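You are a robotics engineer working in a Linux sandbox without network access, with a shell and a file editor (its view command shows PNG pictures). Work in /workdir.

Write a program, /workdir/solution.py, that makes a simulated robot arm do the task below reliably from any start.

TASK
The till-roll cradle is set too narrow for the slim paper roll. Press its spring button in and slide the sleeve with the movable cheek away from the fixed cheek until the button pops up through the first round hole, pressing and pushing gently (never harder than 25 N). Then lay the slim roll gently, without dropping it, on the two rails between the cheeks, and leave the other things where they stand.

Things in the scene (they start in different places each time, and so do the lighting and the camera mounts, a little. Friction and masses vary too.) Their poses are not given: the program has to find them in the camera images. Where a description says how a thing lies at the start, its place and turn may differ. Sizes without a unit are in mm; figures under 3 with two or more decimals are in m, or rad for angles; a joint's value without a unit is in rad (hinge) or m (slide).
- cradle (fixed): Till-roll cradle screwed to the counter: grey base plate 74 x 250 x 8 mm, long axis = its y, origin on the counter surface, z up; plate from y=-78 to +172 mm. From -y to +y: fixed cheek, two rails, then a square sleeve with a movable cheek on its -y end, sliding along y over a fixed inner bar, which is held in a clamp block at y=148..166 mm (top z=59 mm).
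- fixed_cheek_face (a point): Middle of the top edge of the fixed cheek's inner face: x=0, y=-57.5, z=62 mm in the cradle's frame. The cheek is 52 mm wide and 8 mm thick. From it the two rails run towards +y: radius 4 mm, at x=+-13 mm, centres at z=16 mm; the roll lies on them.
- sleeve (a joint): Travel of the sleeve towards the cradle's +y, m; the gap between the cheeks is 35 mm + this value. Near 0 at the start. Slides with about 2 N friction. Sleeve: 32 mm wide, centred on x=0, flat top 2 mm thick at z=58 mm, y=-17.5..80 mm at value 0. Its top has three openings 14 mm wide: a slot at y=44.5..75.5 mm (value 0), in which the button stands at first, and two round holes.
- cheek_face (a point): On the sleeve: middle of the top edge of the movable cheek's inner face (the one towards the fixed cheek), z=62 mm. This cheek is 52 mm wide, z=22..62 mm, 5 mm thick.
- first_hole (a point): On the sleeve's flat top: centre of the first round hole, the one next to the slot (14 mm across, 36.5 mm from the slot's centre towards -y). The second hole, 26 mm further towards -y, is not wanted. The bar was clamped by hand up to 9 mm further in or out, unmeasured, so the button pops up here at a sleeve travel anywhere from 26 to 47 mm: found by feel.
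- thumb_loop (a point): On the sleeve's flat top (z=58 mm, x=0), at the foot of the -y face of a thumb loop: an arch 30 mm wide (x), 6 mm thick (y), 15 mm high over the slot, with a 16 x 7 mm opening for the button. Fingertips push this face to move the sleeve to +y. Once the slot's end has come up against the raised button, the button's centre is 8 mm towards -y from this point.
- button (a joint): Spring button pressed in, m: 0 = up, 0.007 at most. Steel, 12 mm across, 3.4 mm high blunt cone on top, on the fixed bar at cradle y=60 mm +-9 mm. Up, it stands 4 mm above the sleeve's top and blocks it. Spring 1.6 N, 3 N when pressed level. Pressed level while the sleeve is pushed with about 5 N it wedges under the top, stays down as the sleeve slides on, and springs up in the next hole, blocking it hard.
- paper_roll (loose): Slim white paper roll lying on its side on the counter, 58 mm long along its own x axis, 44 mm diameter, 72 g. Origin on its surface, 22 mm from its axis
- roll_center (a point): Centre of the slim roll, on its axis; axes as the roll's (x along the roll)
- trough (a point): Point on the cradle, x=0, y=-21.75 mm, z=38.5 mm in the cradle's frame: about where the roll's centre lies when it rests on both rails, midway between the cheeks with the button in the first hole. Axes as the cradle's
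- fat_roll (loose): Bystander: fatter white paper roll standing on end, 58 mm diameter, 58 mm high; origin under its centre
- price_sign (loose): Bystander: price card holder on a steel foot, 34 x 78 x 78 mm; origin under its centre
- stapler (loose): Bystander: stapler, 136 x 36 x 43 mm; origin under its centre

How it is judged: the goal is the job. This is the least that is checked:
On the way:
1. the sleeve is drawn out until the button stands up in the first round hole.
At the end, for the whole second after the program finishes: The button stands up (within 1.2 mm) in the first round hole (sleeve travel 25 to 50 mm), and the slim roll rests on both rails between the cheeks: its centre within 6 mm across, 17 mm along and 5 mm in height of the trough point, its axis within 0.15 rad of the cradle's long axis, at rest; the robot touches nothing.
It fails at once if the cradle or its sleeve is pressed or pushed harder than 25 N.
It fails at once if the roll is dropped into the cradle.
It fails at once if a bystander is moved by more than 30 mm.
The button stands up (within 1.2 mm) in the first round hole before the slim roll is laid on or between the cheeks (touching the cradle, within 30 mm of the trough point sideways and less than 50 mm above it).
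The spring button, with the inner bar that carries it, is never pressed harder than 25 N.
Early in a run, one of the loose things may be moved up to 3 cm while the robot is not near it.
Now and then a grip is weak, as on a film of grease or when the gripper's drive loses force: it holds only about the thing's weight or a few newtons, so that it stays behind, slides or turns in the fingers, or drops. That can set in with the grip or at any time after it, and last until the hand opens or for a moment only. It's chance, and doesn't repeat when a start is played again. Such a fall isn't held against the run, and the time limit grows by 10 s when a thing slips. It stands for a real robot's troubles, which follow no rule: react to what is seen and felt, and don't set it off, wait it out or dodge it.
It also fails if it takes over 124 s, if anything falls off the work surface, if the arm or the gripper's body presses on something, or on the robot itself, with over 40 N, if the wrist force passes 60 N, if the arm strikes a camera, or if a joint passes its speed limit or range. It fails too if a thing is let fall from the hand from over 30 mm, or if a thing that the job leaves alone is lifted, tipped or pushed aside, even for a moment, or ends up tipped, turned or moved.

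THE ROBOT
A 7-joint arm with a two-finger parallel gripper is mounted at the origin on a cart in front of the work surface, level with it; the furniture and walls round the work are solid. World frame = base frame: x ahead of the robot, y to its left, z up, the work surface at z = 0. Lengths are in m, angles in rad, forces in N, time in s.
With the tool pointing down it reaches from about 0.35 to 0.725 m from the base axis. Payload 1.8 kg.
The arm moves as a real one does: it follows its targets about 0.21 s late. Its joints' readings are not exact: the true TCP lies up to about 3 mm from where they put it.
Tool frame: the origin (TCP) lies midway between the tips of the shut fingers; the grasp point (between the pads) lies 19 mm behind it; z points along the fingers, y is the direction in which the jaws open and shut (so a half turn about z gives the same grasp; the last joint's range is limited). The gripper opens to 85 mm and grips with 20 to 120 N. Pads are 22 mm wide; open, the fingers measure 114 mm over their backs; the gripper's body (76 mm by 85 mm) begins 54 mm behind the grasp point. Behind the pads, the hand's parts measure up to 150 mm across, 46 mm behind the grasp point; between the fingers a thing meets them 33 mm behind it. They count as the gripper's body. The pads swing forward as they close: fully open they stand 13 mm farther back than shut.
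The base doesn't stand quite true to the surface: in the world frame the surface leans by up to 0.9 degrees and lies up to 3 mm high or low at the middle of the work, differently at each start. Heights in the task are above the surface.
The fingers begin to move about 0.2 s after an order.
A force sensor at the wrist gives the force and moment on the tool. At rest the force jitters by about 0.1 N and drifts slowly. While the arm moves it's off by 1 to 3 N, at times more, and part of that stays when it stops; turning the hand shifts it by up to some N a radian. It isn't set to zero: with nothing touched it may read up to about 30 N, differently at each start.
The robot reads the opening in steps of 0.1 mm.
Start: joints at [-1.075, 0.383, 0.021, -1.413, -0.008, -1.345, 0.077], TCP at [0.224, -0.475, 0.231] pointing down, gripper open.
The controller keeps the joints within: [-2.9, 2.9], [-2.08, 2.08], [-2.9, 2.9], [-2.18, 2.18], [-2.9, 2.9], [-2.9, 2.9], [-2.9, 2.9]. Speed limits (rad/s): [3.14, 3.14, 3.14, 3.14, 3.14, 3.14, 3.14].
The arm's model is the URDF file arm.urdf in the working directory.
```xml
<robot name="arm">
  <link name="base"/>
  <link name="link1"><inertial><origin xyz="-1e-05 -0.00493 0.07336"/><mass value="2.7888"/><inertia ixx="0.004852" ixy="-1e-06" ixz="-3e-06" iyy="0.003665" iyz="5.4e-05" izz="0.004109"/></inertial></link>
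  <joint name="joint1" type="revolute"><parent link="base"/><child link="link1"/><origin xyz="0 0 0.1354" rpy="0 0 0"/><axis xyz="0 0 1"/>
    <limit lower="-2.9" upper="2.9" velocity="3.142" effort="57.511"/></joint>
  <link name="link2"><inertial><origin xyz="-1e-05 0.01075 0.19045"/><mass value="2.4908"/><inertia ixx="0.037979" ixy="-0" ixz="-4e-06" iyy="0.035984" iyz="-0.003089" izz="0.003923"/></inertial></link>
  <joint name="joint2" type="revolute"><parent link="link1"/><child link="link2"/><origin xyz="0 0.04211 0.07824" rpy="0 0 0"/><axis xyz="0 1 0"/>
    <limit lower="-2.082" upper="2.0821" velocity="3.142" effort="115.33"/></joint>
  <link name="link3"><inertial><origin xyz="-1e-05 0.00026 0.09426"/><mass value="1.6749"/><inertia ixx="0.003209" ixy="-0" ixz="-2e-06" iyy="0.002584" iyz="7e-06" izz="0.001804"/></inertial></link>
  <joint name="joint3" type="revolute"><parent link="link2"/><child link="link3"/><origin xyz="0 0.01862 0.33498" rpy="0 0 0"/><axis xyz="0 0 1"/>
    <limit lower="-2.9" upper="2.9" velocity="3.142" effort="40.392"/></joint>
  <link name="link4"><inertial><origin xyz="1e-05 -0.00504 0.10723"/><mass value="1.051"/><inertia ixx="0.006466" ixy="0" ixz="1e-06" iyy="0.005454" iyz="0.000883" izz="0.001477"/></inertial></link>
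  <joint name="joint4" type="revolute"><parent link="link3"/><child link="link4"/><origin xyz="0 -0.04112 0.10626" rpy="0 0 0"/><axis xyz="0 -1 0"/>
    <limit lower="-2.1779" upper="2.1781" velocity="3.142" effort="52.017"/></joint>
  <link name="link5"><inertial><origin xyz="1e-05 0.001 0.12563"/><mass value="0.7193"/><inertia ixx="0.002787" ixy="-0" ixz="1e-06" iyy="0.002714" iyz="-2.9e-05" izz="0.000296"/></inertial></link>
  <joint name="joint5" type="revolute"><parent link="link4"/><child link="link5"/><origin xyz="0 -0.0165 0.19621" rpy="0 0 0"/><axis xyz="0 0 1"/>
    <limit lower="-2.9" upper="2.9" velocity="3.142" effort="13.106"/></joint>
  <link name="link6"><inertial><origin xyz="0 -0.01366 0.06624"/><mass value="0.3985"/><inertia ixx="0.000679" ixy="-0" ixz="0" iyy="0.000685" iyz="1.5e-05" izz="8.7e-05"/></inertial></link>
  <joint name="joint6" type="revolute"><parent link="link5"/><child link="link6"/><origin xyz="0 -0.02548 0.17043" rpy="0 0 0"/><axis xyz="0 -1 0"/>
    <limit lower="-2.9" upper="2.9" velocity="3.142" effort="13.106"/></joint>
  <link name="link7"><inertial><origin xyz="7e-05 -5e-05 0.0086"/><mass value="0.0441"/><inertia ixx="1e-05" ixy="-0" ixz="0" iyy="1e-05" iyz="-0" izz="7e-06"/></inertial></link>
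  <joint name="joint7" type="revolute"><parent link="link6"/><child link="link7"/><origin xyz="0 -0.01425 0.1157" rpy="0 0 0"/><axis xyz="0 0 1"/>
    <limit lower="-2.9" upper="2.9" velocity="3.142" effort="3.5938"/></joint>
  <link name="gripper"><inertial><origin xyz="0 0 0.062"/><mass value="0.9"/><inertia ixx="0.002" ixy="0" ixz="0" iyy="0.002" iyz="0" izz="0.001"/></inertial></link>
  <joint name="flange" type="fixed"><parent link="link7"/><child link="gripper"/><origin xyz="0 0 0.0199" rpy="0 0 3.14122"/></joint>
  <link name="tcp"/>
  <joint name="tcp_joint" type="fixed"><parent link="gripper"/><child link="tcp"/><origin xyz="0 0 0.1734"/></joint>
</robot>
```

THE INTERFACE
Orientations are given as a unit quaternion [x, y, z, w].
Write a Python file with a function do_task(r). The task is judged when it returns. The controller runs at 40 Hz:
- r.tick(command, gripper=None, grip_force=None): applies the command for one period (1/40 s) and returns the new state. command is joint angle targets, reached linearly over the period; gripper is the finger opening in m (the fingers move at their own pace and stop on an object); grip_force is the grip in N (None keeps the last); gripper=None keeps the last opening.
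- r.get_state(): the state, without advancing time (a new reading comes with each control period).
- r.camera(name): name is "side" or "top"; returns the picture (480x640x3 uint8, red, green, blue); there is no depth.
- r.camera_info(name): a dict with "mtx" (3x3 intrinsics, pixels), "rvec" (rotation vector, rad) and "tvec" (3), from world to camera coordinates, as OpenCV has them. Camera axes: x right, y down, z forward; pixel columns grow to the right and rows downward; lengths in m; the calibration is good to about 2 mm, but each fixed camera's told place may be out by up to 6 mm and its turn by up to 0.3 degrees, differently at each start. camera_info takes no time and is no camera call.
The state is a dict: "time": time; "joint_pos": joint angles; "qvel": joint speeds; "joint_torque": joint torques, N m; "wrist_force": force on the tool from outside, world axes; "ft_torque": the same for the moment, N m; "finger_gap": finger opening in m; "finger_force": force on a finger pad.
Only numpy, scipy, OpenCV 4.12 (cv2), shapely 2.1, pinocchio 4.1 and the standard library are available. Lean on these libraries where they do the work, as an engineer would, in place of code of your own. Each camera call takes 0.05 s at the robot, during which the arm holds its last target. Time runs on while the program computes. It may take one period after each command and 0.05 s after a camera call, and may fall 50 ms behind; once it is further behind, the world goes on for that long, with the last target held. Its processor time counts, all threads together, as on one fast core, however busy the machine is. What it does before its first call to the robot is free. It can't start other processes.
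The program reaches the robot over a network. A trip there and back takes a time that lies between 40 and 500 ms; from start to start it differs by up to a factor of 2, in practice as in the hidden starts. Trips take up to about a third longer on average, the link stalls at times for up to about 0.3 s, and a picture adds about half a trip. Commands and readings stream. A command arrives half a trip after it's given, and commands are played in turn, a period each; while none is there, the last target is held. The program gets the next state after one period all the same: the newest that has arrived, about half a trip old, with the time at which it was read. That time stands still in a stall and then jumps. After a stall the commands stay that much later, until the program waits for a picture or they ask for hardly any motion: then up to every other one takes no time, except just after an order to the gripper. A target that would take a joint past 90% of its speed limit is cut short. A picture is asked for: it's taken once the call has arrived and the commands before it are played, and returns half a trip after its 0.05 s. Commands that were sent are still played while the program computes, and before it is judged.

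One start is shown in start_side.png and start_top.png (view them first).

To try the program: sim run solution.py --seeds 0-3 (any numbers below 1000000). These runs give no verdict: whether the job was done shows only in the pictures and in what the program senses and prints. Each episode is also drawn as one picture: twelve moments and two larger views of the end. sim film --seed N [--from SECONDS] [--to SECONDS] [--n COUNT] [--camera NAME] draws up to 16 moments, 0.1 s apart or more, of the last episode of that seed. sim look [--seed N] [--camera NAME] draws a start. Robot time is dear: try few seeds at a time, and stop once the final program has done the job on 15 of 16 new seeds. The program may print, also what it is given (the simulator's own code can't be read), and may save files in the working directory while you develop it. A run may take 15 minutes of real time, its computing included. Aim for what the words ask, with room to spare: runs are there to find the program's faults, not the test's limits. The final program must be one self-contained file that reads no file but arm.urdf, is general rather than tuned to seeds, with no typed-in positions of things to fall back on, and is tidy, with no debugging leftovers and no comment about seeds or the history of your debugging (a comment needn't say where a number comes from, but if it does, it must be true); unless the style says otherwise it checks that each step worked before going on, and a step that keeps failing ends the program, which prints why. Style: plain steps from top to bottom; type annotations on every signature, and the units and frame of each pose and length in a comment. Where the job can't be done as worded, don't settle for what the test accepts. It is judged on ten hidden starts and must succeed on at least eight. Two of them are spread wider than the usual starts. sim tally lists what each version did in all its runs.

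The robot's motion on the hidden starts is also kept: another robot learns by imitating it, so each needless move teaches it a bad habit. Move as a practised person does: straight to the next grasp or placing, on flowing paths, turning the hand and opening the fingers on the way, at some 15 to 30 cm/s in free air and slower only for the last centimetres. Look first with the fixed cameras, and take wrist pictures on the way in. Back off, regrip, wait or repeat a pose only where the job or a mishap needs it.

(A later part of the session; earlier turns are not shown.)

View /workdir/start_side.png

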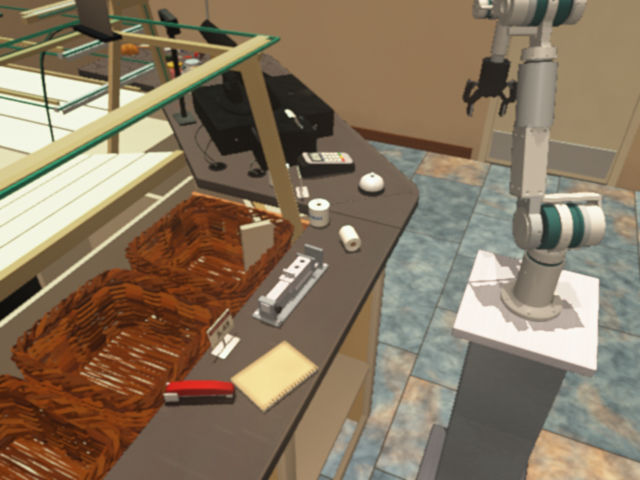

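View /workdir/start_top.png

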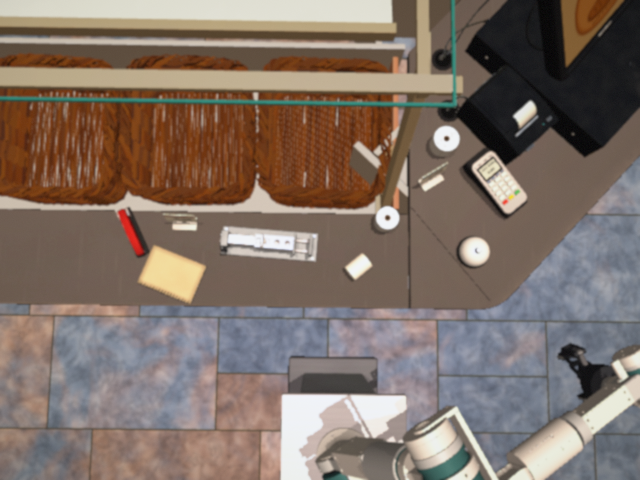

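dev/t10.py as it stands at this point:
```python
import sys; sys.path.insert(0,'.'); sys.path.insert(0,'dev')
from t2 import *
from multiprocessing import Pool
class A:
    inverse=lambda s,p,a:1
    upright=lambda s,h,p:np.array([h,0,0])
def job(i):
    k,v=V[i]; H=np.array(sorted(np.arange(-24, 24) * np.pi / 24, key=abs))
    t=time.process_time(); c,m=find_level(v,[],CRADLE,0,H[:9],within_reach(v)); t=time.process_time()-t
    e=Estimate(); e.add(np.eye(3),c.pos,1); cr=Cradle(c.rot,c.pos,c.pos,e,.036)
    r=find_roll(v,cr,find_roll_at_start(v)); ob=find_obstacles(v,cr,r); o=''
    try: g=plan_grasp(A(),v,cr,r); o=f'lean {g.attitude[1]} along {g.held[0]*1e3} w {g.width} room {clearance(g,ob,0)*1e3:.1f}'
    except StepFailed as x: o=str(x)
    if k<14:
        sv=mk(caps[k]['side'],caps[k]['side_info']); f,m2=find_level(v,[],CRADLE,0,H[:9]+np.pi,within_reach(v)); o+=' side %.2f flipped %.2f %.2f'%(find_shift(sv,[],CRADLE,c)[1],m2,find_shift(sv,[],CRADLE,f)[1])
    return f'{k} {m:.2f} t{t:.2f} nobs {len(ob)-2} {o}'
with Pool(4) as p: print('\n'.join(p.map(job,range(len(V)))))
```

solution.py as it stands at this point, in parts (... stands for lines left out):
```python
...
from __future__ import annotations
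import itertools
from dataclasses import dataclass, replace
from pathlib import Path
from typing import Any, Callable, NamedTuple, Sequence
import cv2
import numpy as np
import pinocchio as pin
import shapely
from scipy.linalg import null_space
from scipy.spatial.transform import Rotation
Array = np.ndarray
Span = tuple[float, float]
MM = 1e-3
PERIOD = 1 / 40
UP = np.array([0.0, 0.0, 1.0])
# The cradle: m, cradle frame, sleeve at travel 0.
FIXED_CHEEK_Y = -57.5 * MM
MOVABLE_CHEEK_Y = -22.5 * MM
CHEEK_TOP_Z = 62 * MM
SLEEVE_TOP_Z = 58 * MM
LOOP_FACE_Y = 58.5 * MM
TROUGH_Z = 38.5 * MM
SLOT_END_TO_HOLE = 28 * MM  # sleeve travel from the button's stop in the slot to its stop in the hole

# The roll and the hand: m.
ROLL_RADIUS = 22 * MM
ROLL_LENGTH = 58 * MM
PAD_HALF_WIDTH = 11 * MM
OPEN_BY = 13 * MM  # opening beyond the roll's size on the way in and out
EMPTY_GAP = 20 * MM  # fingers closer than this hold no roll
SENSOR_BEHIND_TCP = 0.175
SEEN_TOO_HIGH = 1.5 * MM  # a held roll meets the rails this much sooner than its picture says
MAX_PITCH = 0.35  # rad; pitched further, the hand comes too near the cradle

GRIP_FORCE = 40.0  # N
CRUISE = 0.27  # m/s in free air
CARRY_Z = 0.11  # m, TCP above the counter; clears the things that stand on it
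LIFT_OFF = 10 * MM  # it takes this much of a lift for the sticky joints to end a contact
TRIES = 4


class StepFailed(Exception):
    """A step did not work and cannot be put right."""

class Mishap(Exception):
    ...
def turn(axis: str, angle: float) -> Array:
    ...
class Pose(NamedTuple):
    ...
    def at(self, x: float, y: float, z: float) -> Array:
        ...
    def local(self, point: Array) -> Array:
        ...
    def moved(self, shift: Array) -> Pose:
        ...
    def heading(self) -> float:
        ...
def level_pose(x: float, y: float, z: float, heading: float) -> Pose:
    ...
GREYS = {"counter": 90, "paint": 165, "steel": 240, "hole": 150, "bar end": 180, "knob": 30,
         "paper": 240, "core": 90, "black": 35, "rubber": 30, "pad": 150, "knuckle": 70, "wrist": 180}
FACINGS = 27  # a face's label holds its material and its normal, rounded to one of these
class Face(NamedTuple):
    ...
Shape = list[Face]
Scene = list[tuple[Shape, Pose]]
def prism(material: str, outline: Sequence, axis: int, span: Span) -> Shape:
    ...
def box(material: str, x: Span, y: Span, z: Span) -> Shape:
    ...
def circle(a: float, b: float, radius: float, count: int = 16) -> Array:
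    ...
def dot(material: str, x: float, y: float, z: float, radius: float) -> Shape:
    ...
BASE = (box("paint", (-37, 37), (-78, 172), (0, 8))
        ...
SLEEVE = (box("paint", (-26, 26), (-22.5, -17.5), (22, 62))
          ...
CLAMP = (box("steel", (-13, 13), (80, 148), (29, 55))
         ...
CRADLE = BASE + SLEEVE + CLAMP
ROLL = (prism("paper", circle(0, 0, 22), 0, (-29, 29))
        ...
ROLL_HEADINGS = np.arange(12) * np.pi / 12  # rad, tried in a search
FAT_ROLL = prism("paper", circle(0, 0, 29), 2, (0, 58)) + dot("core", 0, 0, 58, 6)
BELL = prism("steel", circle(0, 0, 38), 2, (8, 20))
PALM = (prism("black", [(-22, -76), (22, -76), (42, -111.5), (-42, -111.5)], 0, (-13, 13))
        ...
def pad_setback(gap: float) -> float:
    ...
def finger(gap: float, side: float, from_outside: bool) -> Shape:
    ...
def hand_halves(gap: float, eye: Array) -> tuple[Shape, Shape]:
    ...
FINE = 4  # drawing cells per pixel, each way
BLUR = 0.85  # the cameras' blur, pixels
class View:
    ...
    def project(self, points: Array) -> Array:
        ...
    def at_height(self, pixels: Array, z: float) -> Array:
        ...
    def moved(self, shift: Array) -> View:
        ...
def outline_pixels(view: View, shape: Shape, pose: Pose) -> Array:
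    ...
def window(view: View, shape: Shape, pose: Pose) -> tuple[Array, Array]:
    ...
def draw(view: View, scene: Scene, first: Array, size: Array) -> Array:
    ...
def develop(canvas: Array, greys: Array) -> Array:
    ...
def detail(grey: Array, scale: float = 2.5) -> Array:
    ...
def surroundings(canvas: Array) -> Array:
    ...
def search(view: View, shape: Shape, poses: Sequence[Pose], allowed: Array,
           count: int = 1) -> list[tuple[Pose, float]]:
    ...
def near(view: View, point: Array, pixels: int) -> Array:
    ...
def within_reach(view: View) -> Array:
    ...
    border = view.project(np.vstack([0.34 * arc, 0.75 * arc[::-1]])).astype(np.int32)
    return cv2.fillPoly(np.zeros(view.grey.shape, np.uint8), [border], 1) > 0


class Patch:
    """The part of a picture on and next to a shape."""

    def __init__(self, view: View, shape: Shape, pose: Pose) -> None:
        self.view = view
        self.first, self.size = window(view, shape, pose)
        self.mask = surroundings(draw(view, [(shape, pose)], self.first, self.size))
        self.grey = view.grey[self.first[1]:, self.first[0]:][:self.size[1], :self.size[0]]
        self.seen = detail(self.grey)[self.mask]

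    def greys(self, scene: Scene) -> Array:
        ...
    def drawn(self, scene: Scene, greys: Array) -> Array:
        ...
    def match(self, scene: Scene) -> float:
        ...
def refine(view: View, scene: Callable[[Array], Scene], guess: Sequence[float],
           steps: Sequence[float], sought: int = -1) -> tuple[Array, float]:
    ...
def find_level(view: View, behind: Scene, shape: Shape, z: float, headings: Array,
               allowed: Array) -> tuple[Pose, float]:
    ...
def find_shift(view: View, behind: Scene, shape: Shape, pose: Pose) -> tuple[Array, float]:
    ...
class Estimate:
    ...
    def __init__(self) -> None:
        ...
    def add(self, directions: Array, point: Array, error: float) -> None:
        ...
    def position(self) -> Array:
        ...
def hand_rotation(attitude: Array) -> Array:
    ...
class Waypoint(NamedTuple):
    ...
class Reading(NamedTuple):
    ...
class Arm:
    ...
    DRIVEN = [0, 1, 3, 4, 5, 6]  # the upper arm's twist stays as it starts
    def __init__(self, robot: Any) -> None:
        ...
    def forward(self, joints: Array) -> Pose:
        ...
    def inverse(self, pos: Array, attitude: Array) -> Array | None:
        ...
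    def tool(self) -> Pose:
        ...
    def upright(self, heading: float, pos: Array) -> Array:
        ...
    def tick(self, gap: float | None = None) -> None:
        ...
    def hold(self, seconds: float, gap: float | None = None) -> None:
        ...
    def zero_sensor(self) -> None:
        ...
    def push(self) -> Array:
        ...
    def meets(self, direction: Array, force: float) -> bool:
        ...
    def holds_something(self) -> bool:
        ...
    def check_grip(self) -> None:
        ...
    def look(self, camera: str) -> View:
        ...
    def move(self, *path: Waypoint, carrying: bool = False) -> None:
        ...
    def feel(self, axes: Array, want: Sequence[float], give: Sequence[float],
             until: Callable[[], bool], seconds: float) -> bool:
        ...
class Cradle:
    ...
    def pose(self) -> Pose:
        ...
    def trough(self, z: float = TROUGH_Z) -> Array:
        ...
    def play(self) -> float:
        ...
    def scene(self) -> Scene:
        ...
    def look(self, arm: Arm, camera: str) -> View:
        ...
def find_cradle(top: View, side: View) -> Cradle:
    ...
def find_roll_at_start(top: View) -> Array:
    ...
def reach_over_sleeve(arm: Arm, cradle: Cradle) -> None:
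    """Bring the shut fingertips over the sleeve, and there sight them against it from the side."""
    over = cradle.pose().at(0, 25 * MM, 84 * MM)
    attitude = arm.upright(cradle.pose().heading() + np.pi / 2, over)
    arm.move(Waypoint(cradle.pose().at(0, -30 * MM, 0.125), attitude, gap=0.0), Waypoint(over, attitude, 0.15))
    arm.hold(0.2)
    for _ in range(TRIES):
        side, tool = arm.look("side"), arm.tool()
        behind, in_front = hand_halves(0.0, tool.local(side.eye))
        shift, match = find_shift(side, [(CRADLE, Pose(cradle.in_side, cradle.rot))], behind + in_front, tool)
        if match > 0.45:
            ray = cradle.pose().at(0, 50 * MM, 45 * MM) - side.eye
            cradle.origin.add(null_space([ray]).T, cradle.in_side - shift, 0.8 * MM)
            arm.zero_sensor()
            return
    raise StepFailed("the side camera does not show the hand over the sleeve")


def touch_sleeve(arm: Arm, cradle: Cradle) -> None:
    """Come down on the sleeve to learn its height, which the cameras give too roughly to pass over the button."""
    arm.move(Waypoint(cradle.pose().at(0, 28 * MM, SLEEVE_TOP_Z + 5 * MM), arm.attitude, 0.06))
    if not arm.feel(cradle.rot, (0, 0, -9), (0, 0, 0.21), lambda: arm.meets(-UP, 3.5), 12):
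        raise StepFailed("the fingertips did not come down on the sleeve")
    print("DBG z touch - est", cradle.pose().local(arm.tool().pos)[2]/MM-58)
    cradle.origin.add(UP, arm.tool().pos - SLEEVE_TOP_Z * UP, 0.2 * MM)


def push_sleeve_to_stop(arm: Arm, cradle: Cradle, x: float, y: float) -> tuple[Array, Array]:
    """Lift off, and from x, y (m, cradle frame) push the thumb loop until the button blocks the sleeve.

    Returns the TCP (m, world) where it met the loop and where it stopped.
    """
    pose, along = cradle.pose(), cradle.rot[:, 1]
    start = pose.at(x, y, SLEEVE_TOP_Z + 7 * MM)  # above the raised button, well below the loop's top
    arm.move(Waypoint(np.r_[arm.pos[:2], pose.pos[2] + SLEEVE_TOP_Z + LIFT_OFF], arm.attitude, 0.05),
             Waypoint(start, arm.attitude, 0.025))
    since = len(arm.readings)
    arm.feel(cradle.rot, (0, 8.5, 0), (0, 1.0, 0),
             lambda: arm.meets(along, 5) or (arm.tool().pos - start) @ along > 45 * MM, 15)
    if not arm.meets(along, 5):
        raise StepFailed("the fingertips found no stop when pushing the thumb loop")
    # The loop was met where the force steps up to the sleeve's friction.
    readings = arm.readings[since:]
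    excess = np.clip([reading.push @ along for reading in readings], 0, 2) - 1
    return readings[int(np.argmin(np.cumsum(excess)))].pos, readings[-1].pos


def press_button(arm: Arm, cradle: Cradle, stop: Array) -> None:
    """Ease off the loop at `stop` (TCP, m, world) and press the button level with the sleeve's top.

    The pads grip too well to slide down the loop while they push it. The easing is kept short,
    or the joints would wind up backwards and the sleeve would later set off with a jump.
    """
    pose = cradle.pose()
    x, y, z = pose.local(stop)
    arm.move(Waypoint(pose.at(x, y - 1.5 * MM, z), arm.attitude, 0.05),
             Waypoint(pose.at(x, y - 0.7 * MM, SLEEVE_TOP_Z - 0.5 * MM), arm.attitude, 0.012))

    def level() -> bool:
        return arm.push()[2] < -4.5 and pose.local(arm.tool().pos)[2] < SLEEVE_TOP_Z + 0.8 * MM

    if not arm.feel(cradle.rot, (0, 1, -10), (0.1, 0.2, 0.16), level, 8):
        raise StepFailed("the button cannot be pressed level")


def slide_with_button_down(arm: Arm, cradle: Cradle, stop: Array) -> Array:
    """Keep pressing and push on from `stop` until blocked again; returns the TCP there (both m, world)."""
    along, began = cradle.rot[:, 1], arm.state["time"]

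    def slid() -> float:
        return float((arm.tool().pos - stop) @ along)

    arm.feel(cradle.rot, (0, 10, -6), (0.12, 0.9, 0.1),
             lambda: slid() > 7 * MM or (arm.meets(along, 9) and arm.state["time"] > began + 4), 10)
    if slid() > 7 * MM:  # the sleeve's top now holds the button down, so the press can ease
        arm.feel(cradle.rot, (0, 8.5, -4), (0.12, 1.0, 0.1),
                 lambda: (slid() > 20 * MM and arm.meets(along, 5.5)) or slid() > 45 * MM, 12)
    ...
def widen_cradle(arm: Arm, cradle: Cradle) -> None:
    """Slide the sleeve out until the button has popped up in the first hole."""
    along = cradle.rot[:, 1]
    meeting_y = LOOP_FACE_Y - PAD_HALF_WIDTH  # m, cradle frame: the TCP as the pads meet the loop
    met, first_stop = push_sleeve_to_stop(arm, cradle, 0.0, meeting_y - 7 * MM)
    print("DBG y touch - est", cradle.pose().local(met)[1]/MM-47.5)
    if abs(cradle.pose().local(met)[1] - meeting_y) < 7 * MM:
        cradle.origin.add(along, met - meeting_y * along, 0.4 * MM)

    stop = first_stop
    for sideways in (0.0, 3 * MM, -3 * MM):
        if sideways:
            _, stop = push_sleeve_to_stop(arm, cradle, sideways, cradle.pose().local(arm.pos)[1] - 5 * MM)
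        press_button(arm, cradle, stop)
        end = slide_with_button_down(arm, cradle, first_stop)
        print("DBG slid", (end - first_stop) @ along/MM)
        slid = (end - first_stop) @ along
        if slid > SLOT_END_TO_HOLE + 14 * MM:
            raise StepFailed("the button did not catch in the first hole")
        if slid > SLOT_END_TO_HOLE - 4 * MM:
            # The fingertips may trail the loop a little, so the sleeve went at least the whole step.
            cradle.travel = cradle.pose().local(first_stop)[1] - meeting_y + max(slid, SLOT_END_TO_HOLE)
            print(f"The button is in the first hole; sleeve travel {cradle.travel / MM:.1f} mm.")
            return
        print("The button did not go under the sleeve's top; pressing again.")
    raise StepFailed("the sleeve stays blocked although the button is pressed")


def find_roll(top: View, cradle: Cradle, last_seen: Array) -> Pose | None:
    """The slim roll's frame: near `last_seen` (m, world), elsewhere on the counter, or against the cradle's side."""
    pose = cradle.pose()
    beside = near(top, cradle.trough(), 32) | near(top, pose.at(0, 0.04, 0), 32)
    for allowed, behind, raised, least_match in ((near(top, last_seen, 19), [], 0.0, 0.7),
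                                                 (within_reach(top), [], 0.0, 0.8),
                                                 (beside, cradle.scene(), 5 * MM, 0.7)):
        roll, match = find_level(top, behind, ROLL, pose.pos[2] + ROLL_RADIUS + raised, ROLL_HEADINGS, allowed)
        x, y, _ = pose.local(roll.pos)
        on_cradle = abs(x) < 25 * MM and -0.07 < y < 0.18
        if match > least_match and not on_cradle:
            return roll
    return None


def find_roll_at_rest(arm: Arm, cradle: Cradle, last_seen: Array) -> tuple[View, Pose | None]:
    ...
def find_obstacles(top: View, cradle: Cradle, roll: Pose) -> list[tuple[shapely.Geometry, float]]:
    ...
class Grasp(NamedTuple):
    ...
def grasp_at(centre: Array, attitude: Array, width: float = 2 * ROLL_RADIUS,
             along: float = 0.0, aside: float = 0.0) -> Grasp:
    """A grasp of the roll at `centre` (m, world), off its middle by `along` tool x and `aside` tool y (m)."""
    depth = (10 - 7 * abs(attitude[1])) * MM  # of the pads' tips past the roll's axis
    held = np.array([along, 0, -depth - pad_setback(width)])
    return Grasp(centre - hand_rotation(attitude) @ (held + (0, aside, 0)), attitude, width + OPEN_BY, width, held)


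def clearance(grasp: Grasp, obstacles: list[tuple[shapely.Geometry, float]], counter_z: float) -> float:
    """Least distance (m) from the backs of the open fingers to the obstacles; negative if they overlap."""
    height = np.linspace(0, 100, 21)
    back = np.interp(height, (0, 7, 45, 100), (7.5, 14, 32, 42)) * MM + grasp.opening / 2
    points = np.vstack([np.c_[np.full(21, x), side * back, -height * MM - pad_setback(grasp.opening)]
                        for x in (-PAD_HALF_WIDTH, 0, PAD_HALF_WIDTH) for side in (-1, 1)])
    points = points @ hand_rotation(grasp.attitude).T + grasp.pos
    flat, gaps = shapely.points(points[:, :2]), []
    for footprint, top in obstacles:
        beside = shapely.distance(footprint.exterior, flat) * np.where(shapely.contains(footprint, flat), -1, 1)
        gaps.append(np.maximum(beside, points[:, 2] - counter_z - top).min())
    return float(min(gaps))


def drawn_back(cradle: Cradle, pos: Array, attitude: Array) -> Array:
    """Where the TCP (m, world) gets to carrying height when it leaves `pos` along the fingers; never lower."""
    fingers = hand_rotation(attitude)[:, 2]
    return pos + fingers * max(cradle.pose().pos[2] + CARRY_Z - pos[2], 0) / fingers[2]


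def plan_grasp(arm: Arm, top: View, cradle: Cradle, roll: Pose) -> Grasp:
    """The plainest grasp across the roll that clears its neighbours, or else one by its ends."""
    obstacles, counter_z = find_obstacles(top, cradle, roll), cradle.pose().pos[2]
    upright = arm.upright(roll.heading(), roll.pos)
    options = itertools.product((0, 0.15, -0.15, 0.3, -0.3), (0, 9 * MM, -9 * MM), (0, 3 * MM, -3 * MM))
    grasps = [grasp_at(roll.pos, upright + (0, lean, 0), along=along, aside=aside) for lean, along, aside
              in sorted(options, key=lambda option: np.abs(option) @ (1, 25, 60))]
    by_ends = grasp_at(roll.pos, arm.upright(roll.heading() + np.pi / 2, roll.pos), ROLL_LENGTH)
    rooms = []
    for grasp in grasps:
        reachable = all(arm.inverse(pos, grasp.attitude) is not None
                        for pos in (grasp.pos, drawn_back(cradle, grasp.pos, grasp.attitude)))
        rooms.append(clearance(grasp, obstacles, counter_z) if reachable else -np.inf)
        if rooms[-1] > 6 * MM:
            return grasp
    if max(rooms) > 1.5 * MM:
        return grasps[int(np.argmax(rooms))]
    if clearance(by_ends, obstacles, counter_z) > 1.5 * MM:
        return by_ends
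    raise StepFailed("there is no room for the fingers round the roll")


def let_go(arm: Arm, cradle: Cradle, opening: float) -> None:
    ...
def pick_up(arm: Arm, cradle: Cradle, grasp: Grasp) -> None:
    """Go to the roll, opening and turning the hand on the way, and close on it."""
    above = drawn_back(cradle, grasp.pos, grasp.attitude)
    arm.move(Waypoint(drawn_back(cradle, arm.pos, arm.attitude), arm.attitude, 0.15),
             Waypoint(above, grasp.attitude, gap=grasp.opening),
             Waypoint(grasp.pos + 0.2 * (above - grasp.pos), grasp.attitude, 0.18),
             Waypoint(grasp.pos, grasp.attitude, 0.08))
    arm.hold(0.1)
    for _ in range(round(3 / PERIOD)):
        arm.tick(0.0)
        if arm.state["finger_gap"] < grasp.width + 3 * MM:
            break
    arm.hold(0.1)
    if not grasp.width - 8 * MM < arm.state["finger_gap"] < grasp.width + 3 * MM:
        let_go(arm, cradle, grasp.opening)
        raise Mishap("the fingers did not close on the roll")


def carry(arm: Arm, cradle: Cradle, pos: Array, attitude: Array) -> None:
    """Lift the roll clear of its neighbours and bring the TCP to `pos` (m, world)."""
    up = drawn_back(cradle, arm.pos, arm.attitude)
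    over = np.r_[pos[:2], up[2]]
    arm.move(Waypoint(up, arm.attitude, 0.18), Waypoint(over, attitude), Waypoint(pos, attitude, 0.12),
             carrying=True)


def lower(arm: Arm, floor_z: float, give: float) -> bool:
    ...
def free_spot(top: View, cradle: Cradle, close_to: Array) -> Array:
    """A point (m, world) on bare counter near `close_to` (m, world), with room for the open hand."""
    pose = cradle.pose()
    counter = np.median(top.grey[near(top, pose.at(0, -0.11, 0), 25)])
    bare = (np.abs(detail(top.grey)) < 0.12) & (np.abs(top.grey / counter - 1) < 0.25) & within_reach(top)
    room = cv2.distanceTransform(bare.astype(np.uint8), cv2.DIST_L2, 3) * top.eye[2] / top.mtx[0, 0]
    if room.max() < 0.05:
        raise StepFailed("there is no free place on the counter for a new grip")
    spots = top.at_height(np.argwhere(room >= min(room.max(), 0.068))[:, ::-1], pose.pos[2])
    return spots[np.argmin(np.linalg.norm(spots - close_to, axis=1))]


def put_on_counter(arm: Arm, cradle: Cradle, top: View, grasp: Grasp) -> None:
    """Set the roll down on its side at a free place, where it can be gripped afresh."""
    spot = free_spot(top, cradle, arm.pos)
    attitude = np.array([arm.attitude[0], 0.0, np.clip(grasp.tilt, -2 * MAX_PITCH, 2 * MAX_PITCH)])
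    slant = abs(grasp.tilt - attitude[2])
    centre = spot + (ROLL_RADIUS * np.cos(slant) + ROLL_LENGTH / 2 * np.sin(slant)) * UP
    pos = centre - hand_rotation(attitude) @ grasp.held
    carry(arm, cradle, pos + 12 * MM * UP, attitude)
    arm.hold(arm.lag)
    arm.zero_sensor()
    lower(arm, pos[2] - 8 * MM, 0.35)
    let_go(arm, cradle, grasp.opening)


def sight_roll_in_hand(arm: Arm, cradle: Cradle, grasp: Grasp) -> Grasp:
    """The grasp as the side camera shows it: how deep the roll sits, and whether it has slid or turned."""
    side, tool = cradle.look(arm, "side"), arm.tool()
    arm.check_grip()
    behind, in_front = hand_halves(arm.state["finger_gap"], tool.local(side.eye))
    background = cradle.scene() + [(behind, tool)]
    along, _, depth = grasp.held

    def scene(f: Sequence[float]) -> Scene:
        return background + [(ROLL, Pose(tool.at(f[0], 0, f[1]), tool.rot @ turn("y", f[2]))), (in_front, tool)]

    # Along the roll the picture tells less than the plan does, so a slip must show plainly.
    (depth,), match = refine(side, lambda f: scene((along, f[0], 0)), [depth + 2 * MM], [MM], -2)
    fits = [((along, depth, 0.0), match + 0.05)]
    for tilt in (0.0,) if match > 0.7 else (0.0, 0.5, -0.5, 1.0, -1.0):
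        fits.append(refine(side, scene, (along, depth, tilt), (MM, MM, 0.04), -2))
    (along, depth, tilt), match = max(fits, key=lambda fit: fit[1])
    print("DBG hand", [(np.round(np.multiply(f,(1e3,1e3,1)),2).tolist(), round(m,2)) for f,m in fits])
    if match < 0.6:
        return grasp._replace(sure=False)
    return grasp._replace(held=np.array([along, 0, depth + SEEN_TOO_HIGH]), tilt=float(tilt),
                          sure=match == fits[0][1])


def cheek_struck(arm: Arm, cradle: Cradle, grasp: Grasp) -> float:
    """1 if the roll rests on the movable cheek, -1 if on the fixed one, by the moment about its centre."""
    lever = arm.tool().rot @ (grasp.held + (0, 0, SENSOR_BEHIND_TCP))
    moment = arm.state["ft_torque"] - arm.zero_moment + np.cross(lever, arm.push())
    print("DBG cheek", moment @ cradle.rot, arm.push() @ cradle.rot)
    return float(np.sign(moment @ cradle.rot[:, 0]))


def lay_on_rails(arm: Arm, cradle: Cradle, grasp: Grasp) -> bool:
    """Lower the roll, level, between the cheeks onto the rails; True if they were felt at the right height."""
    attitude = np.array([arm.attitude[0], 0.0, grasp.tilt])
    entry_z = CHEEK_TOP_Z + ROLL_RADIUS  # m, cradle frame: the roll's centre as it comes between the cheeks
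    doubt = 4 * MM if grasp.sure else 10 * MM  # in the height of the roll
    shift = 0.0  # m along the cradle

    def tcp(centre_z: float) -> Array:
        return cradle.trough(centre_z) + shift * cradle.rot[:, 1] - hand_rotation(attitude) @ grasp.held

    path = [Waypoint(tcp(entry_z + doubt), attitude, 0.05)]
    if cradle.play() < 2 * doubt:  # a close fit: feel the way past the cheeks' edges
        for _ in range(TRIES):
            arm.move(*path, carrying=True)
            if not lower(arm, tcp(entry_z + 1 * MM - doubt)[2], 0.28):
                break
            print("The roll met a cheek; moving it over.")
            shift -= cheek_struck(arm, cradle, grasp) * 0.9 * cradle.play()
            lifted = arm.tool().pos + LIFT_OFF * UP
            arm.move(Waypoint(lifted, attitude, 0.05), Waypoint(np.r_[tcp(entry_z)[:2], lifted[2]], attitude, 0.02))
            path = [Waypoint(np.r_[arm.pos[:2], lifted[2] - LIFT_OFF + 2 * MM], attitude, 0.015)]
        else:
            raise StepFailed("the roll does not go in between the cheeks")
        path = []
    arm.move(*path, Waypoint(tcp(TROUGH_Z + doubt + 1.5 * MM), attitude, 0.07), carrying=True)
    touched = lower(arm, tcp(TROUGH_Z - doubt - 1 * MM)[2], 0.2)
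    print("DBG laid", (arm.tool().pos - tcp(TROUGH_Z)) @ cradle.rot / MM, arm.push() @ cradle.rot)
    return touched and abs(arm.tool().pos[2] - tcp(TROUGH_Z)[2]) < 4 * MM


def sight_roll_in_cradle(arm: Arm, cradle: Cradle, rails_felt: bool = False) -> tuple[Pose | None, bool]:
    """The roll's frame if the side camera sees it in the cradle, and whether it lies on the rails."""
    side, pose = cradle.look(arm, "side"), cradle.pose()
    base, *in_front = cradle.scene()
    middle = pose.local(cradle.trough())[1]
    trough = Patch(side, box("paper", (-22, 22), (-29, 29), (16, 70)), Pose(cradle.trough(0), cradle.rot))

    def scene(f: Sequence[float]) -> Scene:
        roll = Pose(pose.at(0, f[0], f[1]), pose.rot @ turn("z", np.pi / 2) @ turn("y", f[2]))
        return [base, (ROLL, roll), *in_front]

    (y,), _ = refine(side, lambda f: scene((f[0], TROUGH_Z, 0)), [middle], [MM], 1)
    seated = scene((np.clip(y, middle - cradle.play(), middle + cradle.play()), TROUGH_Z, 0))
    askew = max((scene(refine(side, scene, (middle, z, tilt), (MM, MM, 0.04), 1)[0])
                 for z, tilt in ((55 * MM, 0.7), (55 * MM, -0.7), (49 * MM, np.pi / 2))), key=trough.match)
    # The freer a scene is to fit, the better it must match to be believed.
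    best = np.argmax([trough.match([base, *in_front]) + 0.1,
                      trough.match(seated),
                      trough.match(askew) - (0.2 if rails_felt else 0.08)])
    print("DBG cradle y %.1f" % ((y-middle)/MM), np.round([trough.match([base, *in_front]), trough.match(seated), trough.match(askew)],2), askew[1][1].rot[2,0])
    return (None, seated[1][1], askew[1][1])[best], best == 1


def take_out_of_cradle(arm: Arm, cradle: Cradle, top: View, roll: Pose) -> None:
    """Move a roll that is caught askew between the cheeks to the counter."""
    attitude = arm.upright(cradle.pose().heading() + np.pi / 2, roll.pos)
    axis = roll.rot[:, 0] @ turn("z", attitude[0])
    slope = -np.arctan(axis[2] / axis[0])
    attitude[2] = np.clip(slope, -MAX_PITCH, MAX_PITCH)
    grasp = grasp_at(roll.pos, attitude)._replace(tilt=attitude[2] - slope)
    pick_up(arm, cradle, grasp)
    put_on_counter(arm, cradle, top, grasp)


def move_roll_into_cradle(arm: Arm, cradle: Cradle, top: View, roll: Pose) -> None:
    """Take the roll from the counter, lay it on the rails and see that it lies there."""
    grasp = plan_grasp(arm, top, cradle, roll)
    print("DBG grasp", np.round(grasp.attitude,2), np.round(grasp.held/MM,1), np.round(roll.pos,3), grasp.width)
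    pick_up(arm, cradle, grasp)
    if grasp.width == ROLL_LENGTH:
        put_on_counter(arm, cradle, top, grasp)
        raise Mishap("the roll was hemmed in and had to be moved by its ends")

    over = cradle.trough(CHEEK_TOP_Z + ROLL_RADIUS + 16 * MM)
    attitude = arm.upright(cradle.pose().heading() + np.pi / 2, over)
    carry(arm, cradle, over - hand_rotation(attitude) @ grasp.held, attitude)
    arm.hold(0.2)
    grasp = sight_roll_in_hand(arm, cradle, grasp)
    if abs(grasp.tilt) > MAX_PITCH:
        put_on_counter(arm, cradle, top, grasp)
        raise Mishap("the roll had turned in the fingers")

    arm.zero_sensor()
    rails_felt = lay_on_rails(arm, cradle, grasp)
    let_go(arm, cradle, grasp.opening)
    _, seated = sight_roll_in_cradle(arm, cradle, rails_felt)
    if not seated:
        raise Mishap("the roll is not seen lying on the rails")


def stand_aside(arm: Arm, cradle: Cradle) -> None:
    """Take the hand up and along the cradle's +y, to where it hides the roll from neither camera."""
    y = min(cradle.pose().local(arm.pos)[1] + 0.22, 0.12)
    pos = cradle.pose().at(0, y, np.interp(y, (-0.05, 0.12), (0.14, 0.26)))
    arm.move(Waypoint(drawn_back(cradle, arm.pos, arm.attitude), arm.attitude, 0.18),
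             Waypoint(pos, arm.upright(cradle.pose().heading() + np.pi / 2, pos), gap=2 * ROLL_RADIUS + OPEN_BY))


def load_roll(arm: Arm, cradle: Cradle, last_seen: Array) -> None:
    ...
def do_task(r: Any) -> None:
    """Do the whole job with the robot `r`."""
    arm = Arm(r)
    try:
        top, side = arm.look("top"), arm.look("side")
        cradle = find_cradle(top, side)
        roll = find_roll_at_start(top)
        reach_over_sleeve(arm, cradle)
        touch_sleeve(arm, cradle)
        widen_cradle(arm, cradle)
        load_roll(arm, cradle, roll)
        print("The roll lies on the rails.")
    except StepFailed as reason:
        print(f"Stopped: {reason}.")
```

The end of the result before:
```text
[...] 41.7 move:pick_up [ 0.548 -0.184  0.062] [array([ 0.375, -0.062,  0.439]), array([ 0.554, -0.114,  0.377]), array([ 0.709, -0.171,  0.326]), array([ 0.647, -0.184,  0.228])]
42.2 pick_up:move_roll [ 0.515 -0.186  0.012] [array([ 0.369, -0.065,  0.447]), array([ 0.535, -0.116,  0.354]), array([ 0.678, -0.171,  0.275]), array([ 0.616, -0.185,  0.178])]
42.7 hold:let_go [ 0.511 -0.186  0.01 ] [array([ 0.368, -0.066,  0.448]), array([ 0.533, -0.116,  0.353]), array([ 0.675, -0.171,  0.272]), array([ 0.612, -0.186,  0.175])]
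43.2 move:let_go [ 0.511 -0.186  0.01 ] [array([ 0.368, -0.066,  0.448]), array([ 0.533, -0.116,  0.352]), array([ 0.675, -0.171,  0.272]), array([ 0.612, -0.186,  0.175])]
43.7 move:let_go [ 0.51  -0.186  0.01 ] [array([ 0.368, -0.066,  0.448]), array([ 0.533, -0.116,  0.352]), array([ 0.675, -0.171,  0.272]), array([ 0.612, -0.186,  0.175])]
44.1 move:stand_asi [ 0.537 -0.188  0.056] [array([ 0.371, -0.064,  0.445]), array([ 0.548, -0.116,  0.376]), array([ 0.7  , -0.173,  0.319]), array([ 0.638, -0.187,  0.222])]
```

```bash
cd /workdir && cp solution.py dev/solution_before_tidy.py && python - <<'E'
import re
s=open('solution.py').read()
s=''.join(l for l in s.splitlines(True) if 'DBG' not in l)
def rep(a,b):
    global s
    assert s.count(a)==1,(s.count(a),a)
    s=s.replace(a,b)
rep('''SENSOR_BEHIND_TCP = 0.175
''','''SENSOR_BEHIND_TCP = 0.175
WRIST_BEHIND_TCP = 0.309
''')
rep('''LIFT_OFF = 10 * MM  # it takes''','''LEAN_LIMIT_X = 0.66  # m, world; the wrist leans no further out, as tall furniture stands behind the counter
LIFT_OFF = 10 * MM  # it takes''')
rep('''def plan_grasp(arm''','''def can_take(arm: Arm, cradle: Cradle, grasp: Grasp) -> bool:
    """Whether the arm reaches a grasp and the way to it without leaning its wrist too far out."""
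    above = drawn_back(cradle, grasp.pos, grasp.attitude)  # TCP, m, world
    wrist = above - WRIST_BEHIND_TCP * hand_rotation(grasp.attitude)[:, 2]  # m, world
    return (wrist[0] < max(LEAN_LIMIT_X, grasp.pos[0] + 10 * MM)
            and all(arm.inverse(pos, grasp.attitude) is not None for pos in (grasp.pos, above)))


def plan_grasp(arm''')
rep('''    rooms = []
    for grasp in grasps:
        reachable = all(arm.inverse(pos, grasp.attitude) is not None
                        for pos in (grasp.pos, drawn_back(cradle, grasp.pos, grasp.attitude)))
        rooms.append(clearance(grasp, obstacles, counter_z) if reachable else -np.inf)
''','''    rooms = []  # m
    for grasp in grasps:
        rooms.append(clearance(grasp, obstacles, counter_z) if can_take(arm, cradle, grasp) else -np.inf)
''')
rep('np.clip(grasp.tilt, -2 * MAX_PITCH, 2 * MAX_PITCH)','np.clip(grasp.tilt, -MAX_PITCH, MAX_PITCH)')
# units and frames of local poses
rep('''    over = cradle.pose().at(0, 25 * MM, 84 * MM)
    attitude = arm.upright(cradle.pose().heading() + np.pi / 2, over)
    arm.move(Waypoint(cradle.pose().at(0, -30 * MM, 0.125), attitude, gap=0.0), Waypoint(over, attitude, 0.15))
''','''    way_in, over = cradle.pose().at(0, -30 * MM, 125 * MM), cradle.pose().at(0, 25 * MM, 84 * MM)  # TCP, m, world
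    attitude = arm.upright(cradle.pose().heading() + np.pi / 2, over)
    arm.move(Waypoint(way_in, attitude, gap=0.0), Waypoint(over, attitude, 0.15))
''')
rep('''            ray = cradle.pose().at(0, 50 * MM, 45 * MM) - side.eye
''','''            ray = cradle.pose().at(0, 50 * MM, 45 * MM) - side.eye  # m, world; the picture tells nothing along it
''')
rep('''    arm.move(Waypoint(cradle.pose().at(0, 28 * MM, SLEEVE_TOP_Z + 5 * MM), arm.attitude, 0.06))
''','''    just_above = cradle.pose().at(0, 28 * MM, SLEEVE_TOP_Z + 5 * MM)  # TCP, m, world
    arm.move(Waypoint(just_above, arm.attitude, 0.06))
''')
rep('''    start = pose.at(x, y, SLEEVE_TOP_Z + 7 * MM)  # above the raised button, well below the loop's top
''','''    start = pose.at(x, y, SLEEVE_TOP_Z + 7 * MM)  # TCP, m, world: above the raised button, below the loop's top
''')
rep('''    x, y, z = pose.local(stop)
''','''    x, y, z = pose.local(stop)  # m, cradle frame
''')
rep('''    def level() -> bool:
''','''    def level() -> bool:
        """Whether the fingertips press on at the height of the sleeve's top."""
''')
rep('''    def slid() -> float:
''','''    def slid() -> float:
        """How far (m) the TCP has come along the cradle."""
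''')
rep('''        slid = (end - first_stop) @ along
''','''        slid = (end - first_stop) @ along  # m
''')
rep('''        x, y, _ = pose.local(roll.pos)
''','''        x, y, _ = pose.local(roll.pos)  # m, cradle frame
''')
rep('''    held = np.array([along, 0, -depth - pad_setback(width)])
''','''    held = np.array([along, 0, -depth - pad_setback(width)])  # the roll's centre, m, tool frame
''')
rep('''    depth = (10 - 7 * abs(attitude[1])) * MM  # of the pads' tips past the roll's axis''','''    depth = (10 - 7 * abs(attitude[1])) * MM  # m, of the pads' tips past the roll's axis''')
rep('''    height = np.linspace(0, 100, 21)
    back = np.interp(height, (0, 7, 45, 100), (7.5, 14, 32, 42)) * MM + grasp.opening / 2
''','''    height = np.linspace(0, 100, 21)  # mm behind the pads' tips
    back = np.interp(height, (0, 7, 45, 100), (7.5, 14, 32, 42)) * MM + grasp.opening / 2  # m, tool y
''')
rep('''    points = points @ hand_rotation(grasp.attitude).T + grasp.pos
''','''    points = points @ hand_rotation(grasp.attitude).T + grasp.pos  # m, world
''')
rep('''    above = drawn_back(cradle, grasp.pos, grasp.attitude)
    arm.move(''','''    above = drawn_back(cradle, grasp.pos, grasp.attitude)  # TCP, m, world
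    arm.move(''')
rep('''    up = drawn_back(cradle, arm.pos, arm.attitude)
    over = np.r_[pos[:2], up[2]]
''','''    up = drawn_back(cradle, arm.pos, arm.attitude)  # TCP, m, world
    over = np.r_[pos[:2], up[2]]  # TCP, m, world
''')
rep('''* top.eye[2] / top.mtx[0, 0]
''','''* top.eye[2] / top.mtx[0, 0]  # m
''')
rep('''    slant = abs(grasp.tilt - attitude[2])
    centre = spot + (ROLL_RADIUS * np.cos(slant) + ROLL_LENGTH / 2 * np.sin(slant)) * UP
    pos = centre - hand_rotation(attitude) @ grasp.held
''','''    slant = abs(grasp.tilt - attitude[2])  # rad, of the roll's axis from level
    centre = spot + (ROLL_RADIUS * np.cos(slant) + ROLL_LENGTH / 2 * np.sin(slant)) * UP  # m, world
    pos = centre - hand_rotation(attitude) @ grasp.held  # TCP, m, world
''')
rep('''    along, _, depth = grasp.held

    def scene(f: Sequence[float]) -> Scene:
''','''    along, _, depth = grasp.held  # m, tool frame

    def scene(f: Sequence[float]) -> Scene:
        """The hand with the roll at x, z (m, tool frame) and a tilt (rad)."""
''')
rep('''(0, 0, SENSOR_BEHIND_TCP))
''','''(0, 0, SENSOR_BEHIND_TCP))  # m, world: sensor to roll
''')
rep('''    doubt = 4 * MM if grasp.sure else 10 * MM  # in the height''','''    doubt = 4 * MM if grasp.sure else 10 * MM  # m, in the height''')
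rep('''    def tcp(centre_z: float) -> Array:
''','''    def tcp(centre_z: float) -> Array:
        """The TCP (m, world) that puts the roll's centre at `centre_z` (m, cradle frame)."""
''')
rep('''            lifted = arm.tool().pos + LIFT_OFF * UP
''','''            lifted = arm.tool().pos + LIFT_OFF * UP  # TCP, m, world
''')
rep('''    middle = pose.local(cradle.trough())[1]
''','''    middle = pose.local(cradle.trough())[1]  # m, cradle y
''')
rep('''    def scene(f: Sequence[float]) -> Scene:
        roll = Pose''','''    def scene(f: Sequence[float]) -> Scene:
        """The cradle with the roll at y, z (m, cradle frame) and a tilt (rad)."""
        roll = Pose''')
rep('''    axis = roll.rot[:, 0] @ turn("z", attitude[0])
    slope = -np.arctan(axis[2] / axis[0])
''','''    axis = roll.rot[:, 0] @ turn("z", attitude[0])
    slope = -np.arctan(axis[2] / axis[0])  # rad, of the roll's axis
''')
rep('''    over = cradle.trough(CHEEK_TOP_Z + ROLL_RADIUS + 16 * MM)
''','''    over = cradle.trough(CHEEK_TOP_Z + ROLL_RADIUS + 16 * MM)  # the roll's centre, m, world
''')
rep('''    y = min(cradle.pose().local(arm.pos)[1] + 0.22, 0.12)
    pos = cradle.pose().at(0, y, np.interp(y, (-0.05, 0.12), (0.14, 0.26)))
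''','''    y = min(cradle.pose().local(arm.pos)[1] + 0.22, 0.12)  # m, cradle frame
    pos = cradle.pose().at(0, y, np.interp(y, (-0.05, 0.12), (0.14, 0.26)))  # TCP, m, world
''')
rep('''        roll = find_roll_at_start(top)
''','''        roll_centre = find_roll_at_start(top)  # m, world
''')
rep('load_roll(arm, cradle, roll)\n','load_roll(arm, cradle, roll_centre)\n')
rep('''    def __init__(self, view: View, shape: Shape, pose: Pose) -> None:
''','''    def __init__(self, view: View, shape: Shape, pose: Pose) -> None:
''')
rep('''SLOT_END_TO_HOLE = 28 * MM  # sleeve''','''SLOT_END_TO_HOLE = 28 * MM  # sleeve''')
open('solution.py','w').write(s)
E
grep -n "DBG" solution.py; awk 'length>118{print FILENAME":"FNR": "length}' solution.py; python -m pyflakes solution.py 2>&1 | head; python - <<'E'
import ast,re
s=open('/workdir/solution.py').read();t=ast.parse(s)
for n in ast.walk(t):
    if isinstance(n,ast.FunctionDef):
        if n.returns is None or any(a.annotation is None and a.arg!='self' for a in n.args.args+([n.args.vararg] if n.args.vararg else [])+n.args.kwonlyargs): print('annot',n.name)
        if len(re.findall(r'\b'+n.name+r'\b',s))<2: print('unused',n.name)
        used={x.id for x in ast.walk(n) if isinstance(x,ast.Name) and isinstance(x.ctx,ast.Load)}
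        for a in n.args.args:
            if a.arg not in used and a.arg!='self': print('unused arg',n.name,a.arg)
        for x in ast.walk(n):
            if isinstance(x,ast.Name) and isinstance(x.ctx,ast.Store) and x.id not in used and x.id!='_': print('unused var',n.name,x.id)
for c in set(re.findall(r'^([A-Z_]+) =',s,re.M)):
    if len(re.findall(r'\b'+c+r'\b',s))<2: print('unused',c)
E
python dev/t10.py | grep -v "lean 0.0 along 0.0"
```

```text
unused do_task
113 0.83 t0.25 nobs 1 lean -0.15 along 0.0 w 0.044 room 7.3
122 0.84 t0.25 nobs 1 lean -0.3 along 0.0 w 0.044 room 10.0
139 0.80 t0.23 nobs 2 lean -0.3 along 0.0 w 0.044 room 7.8
```

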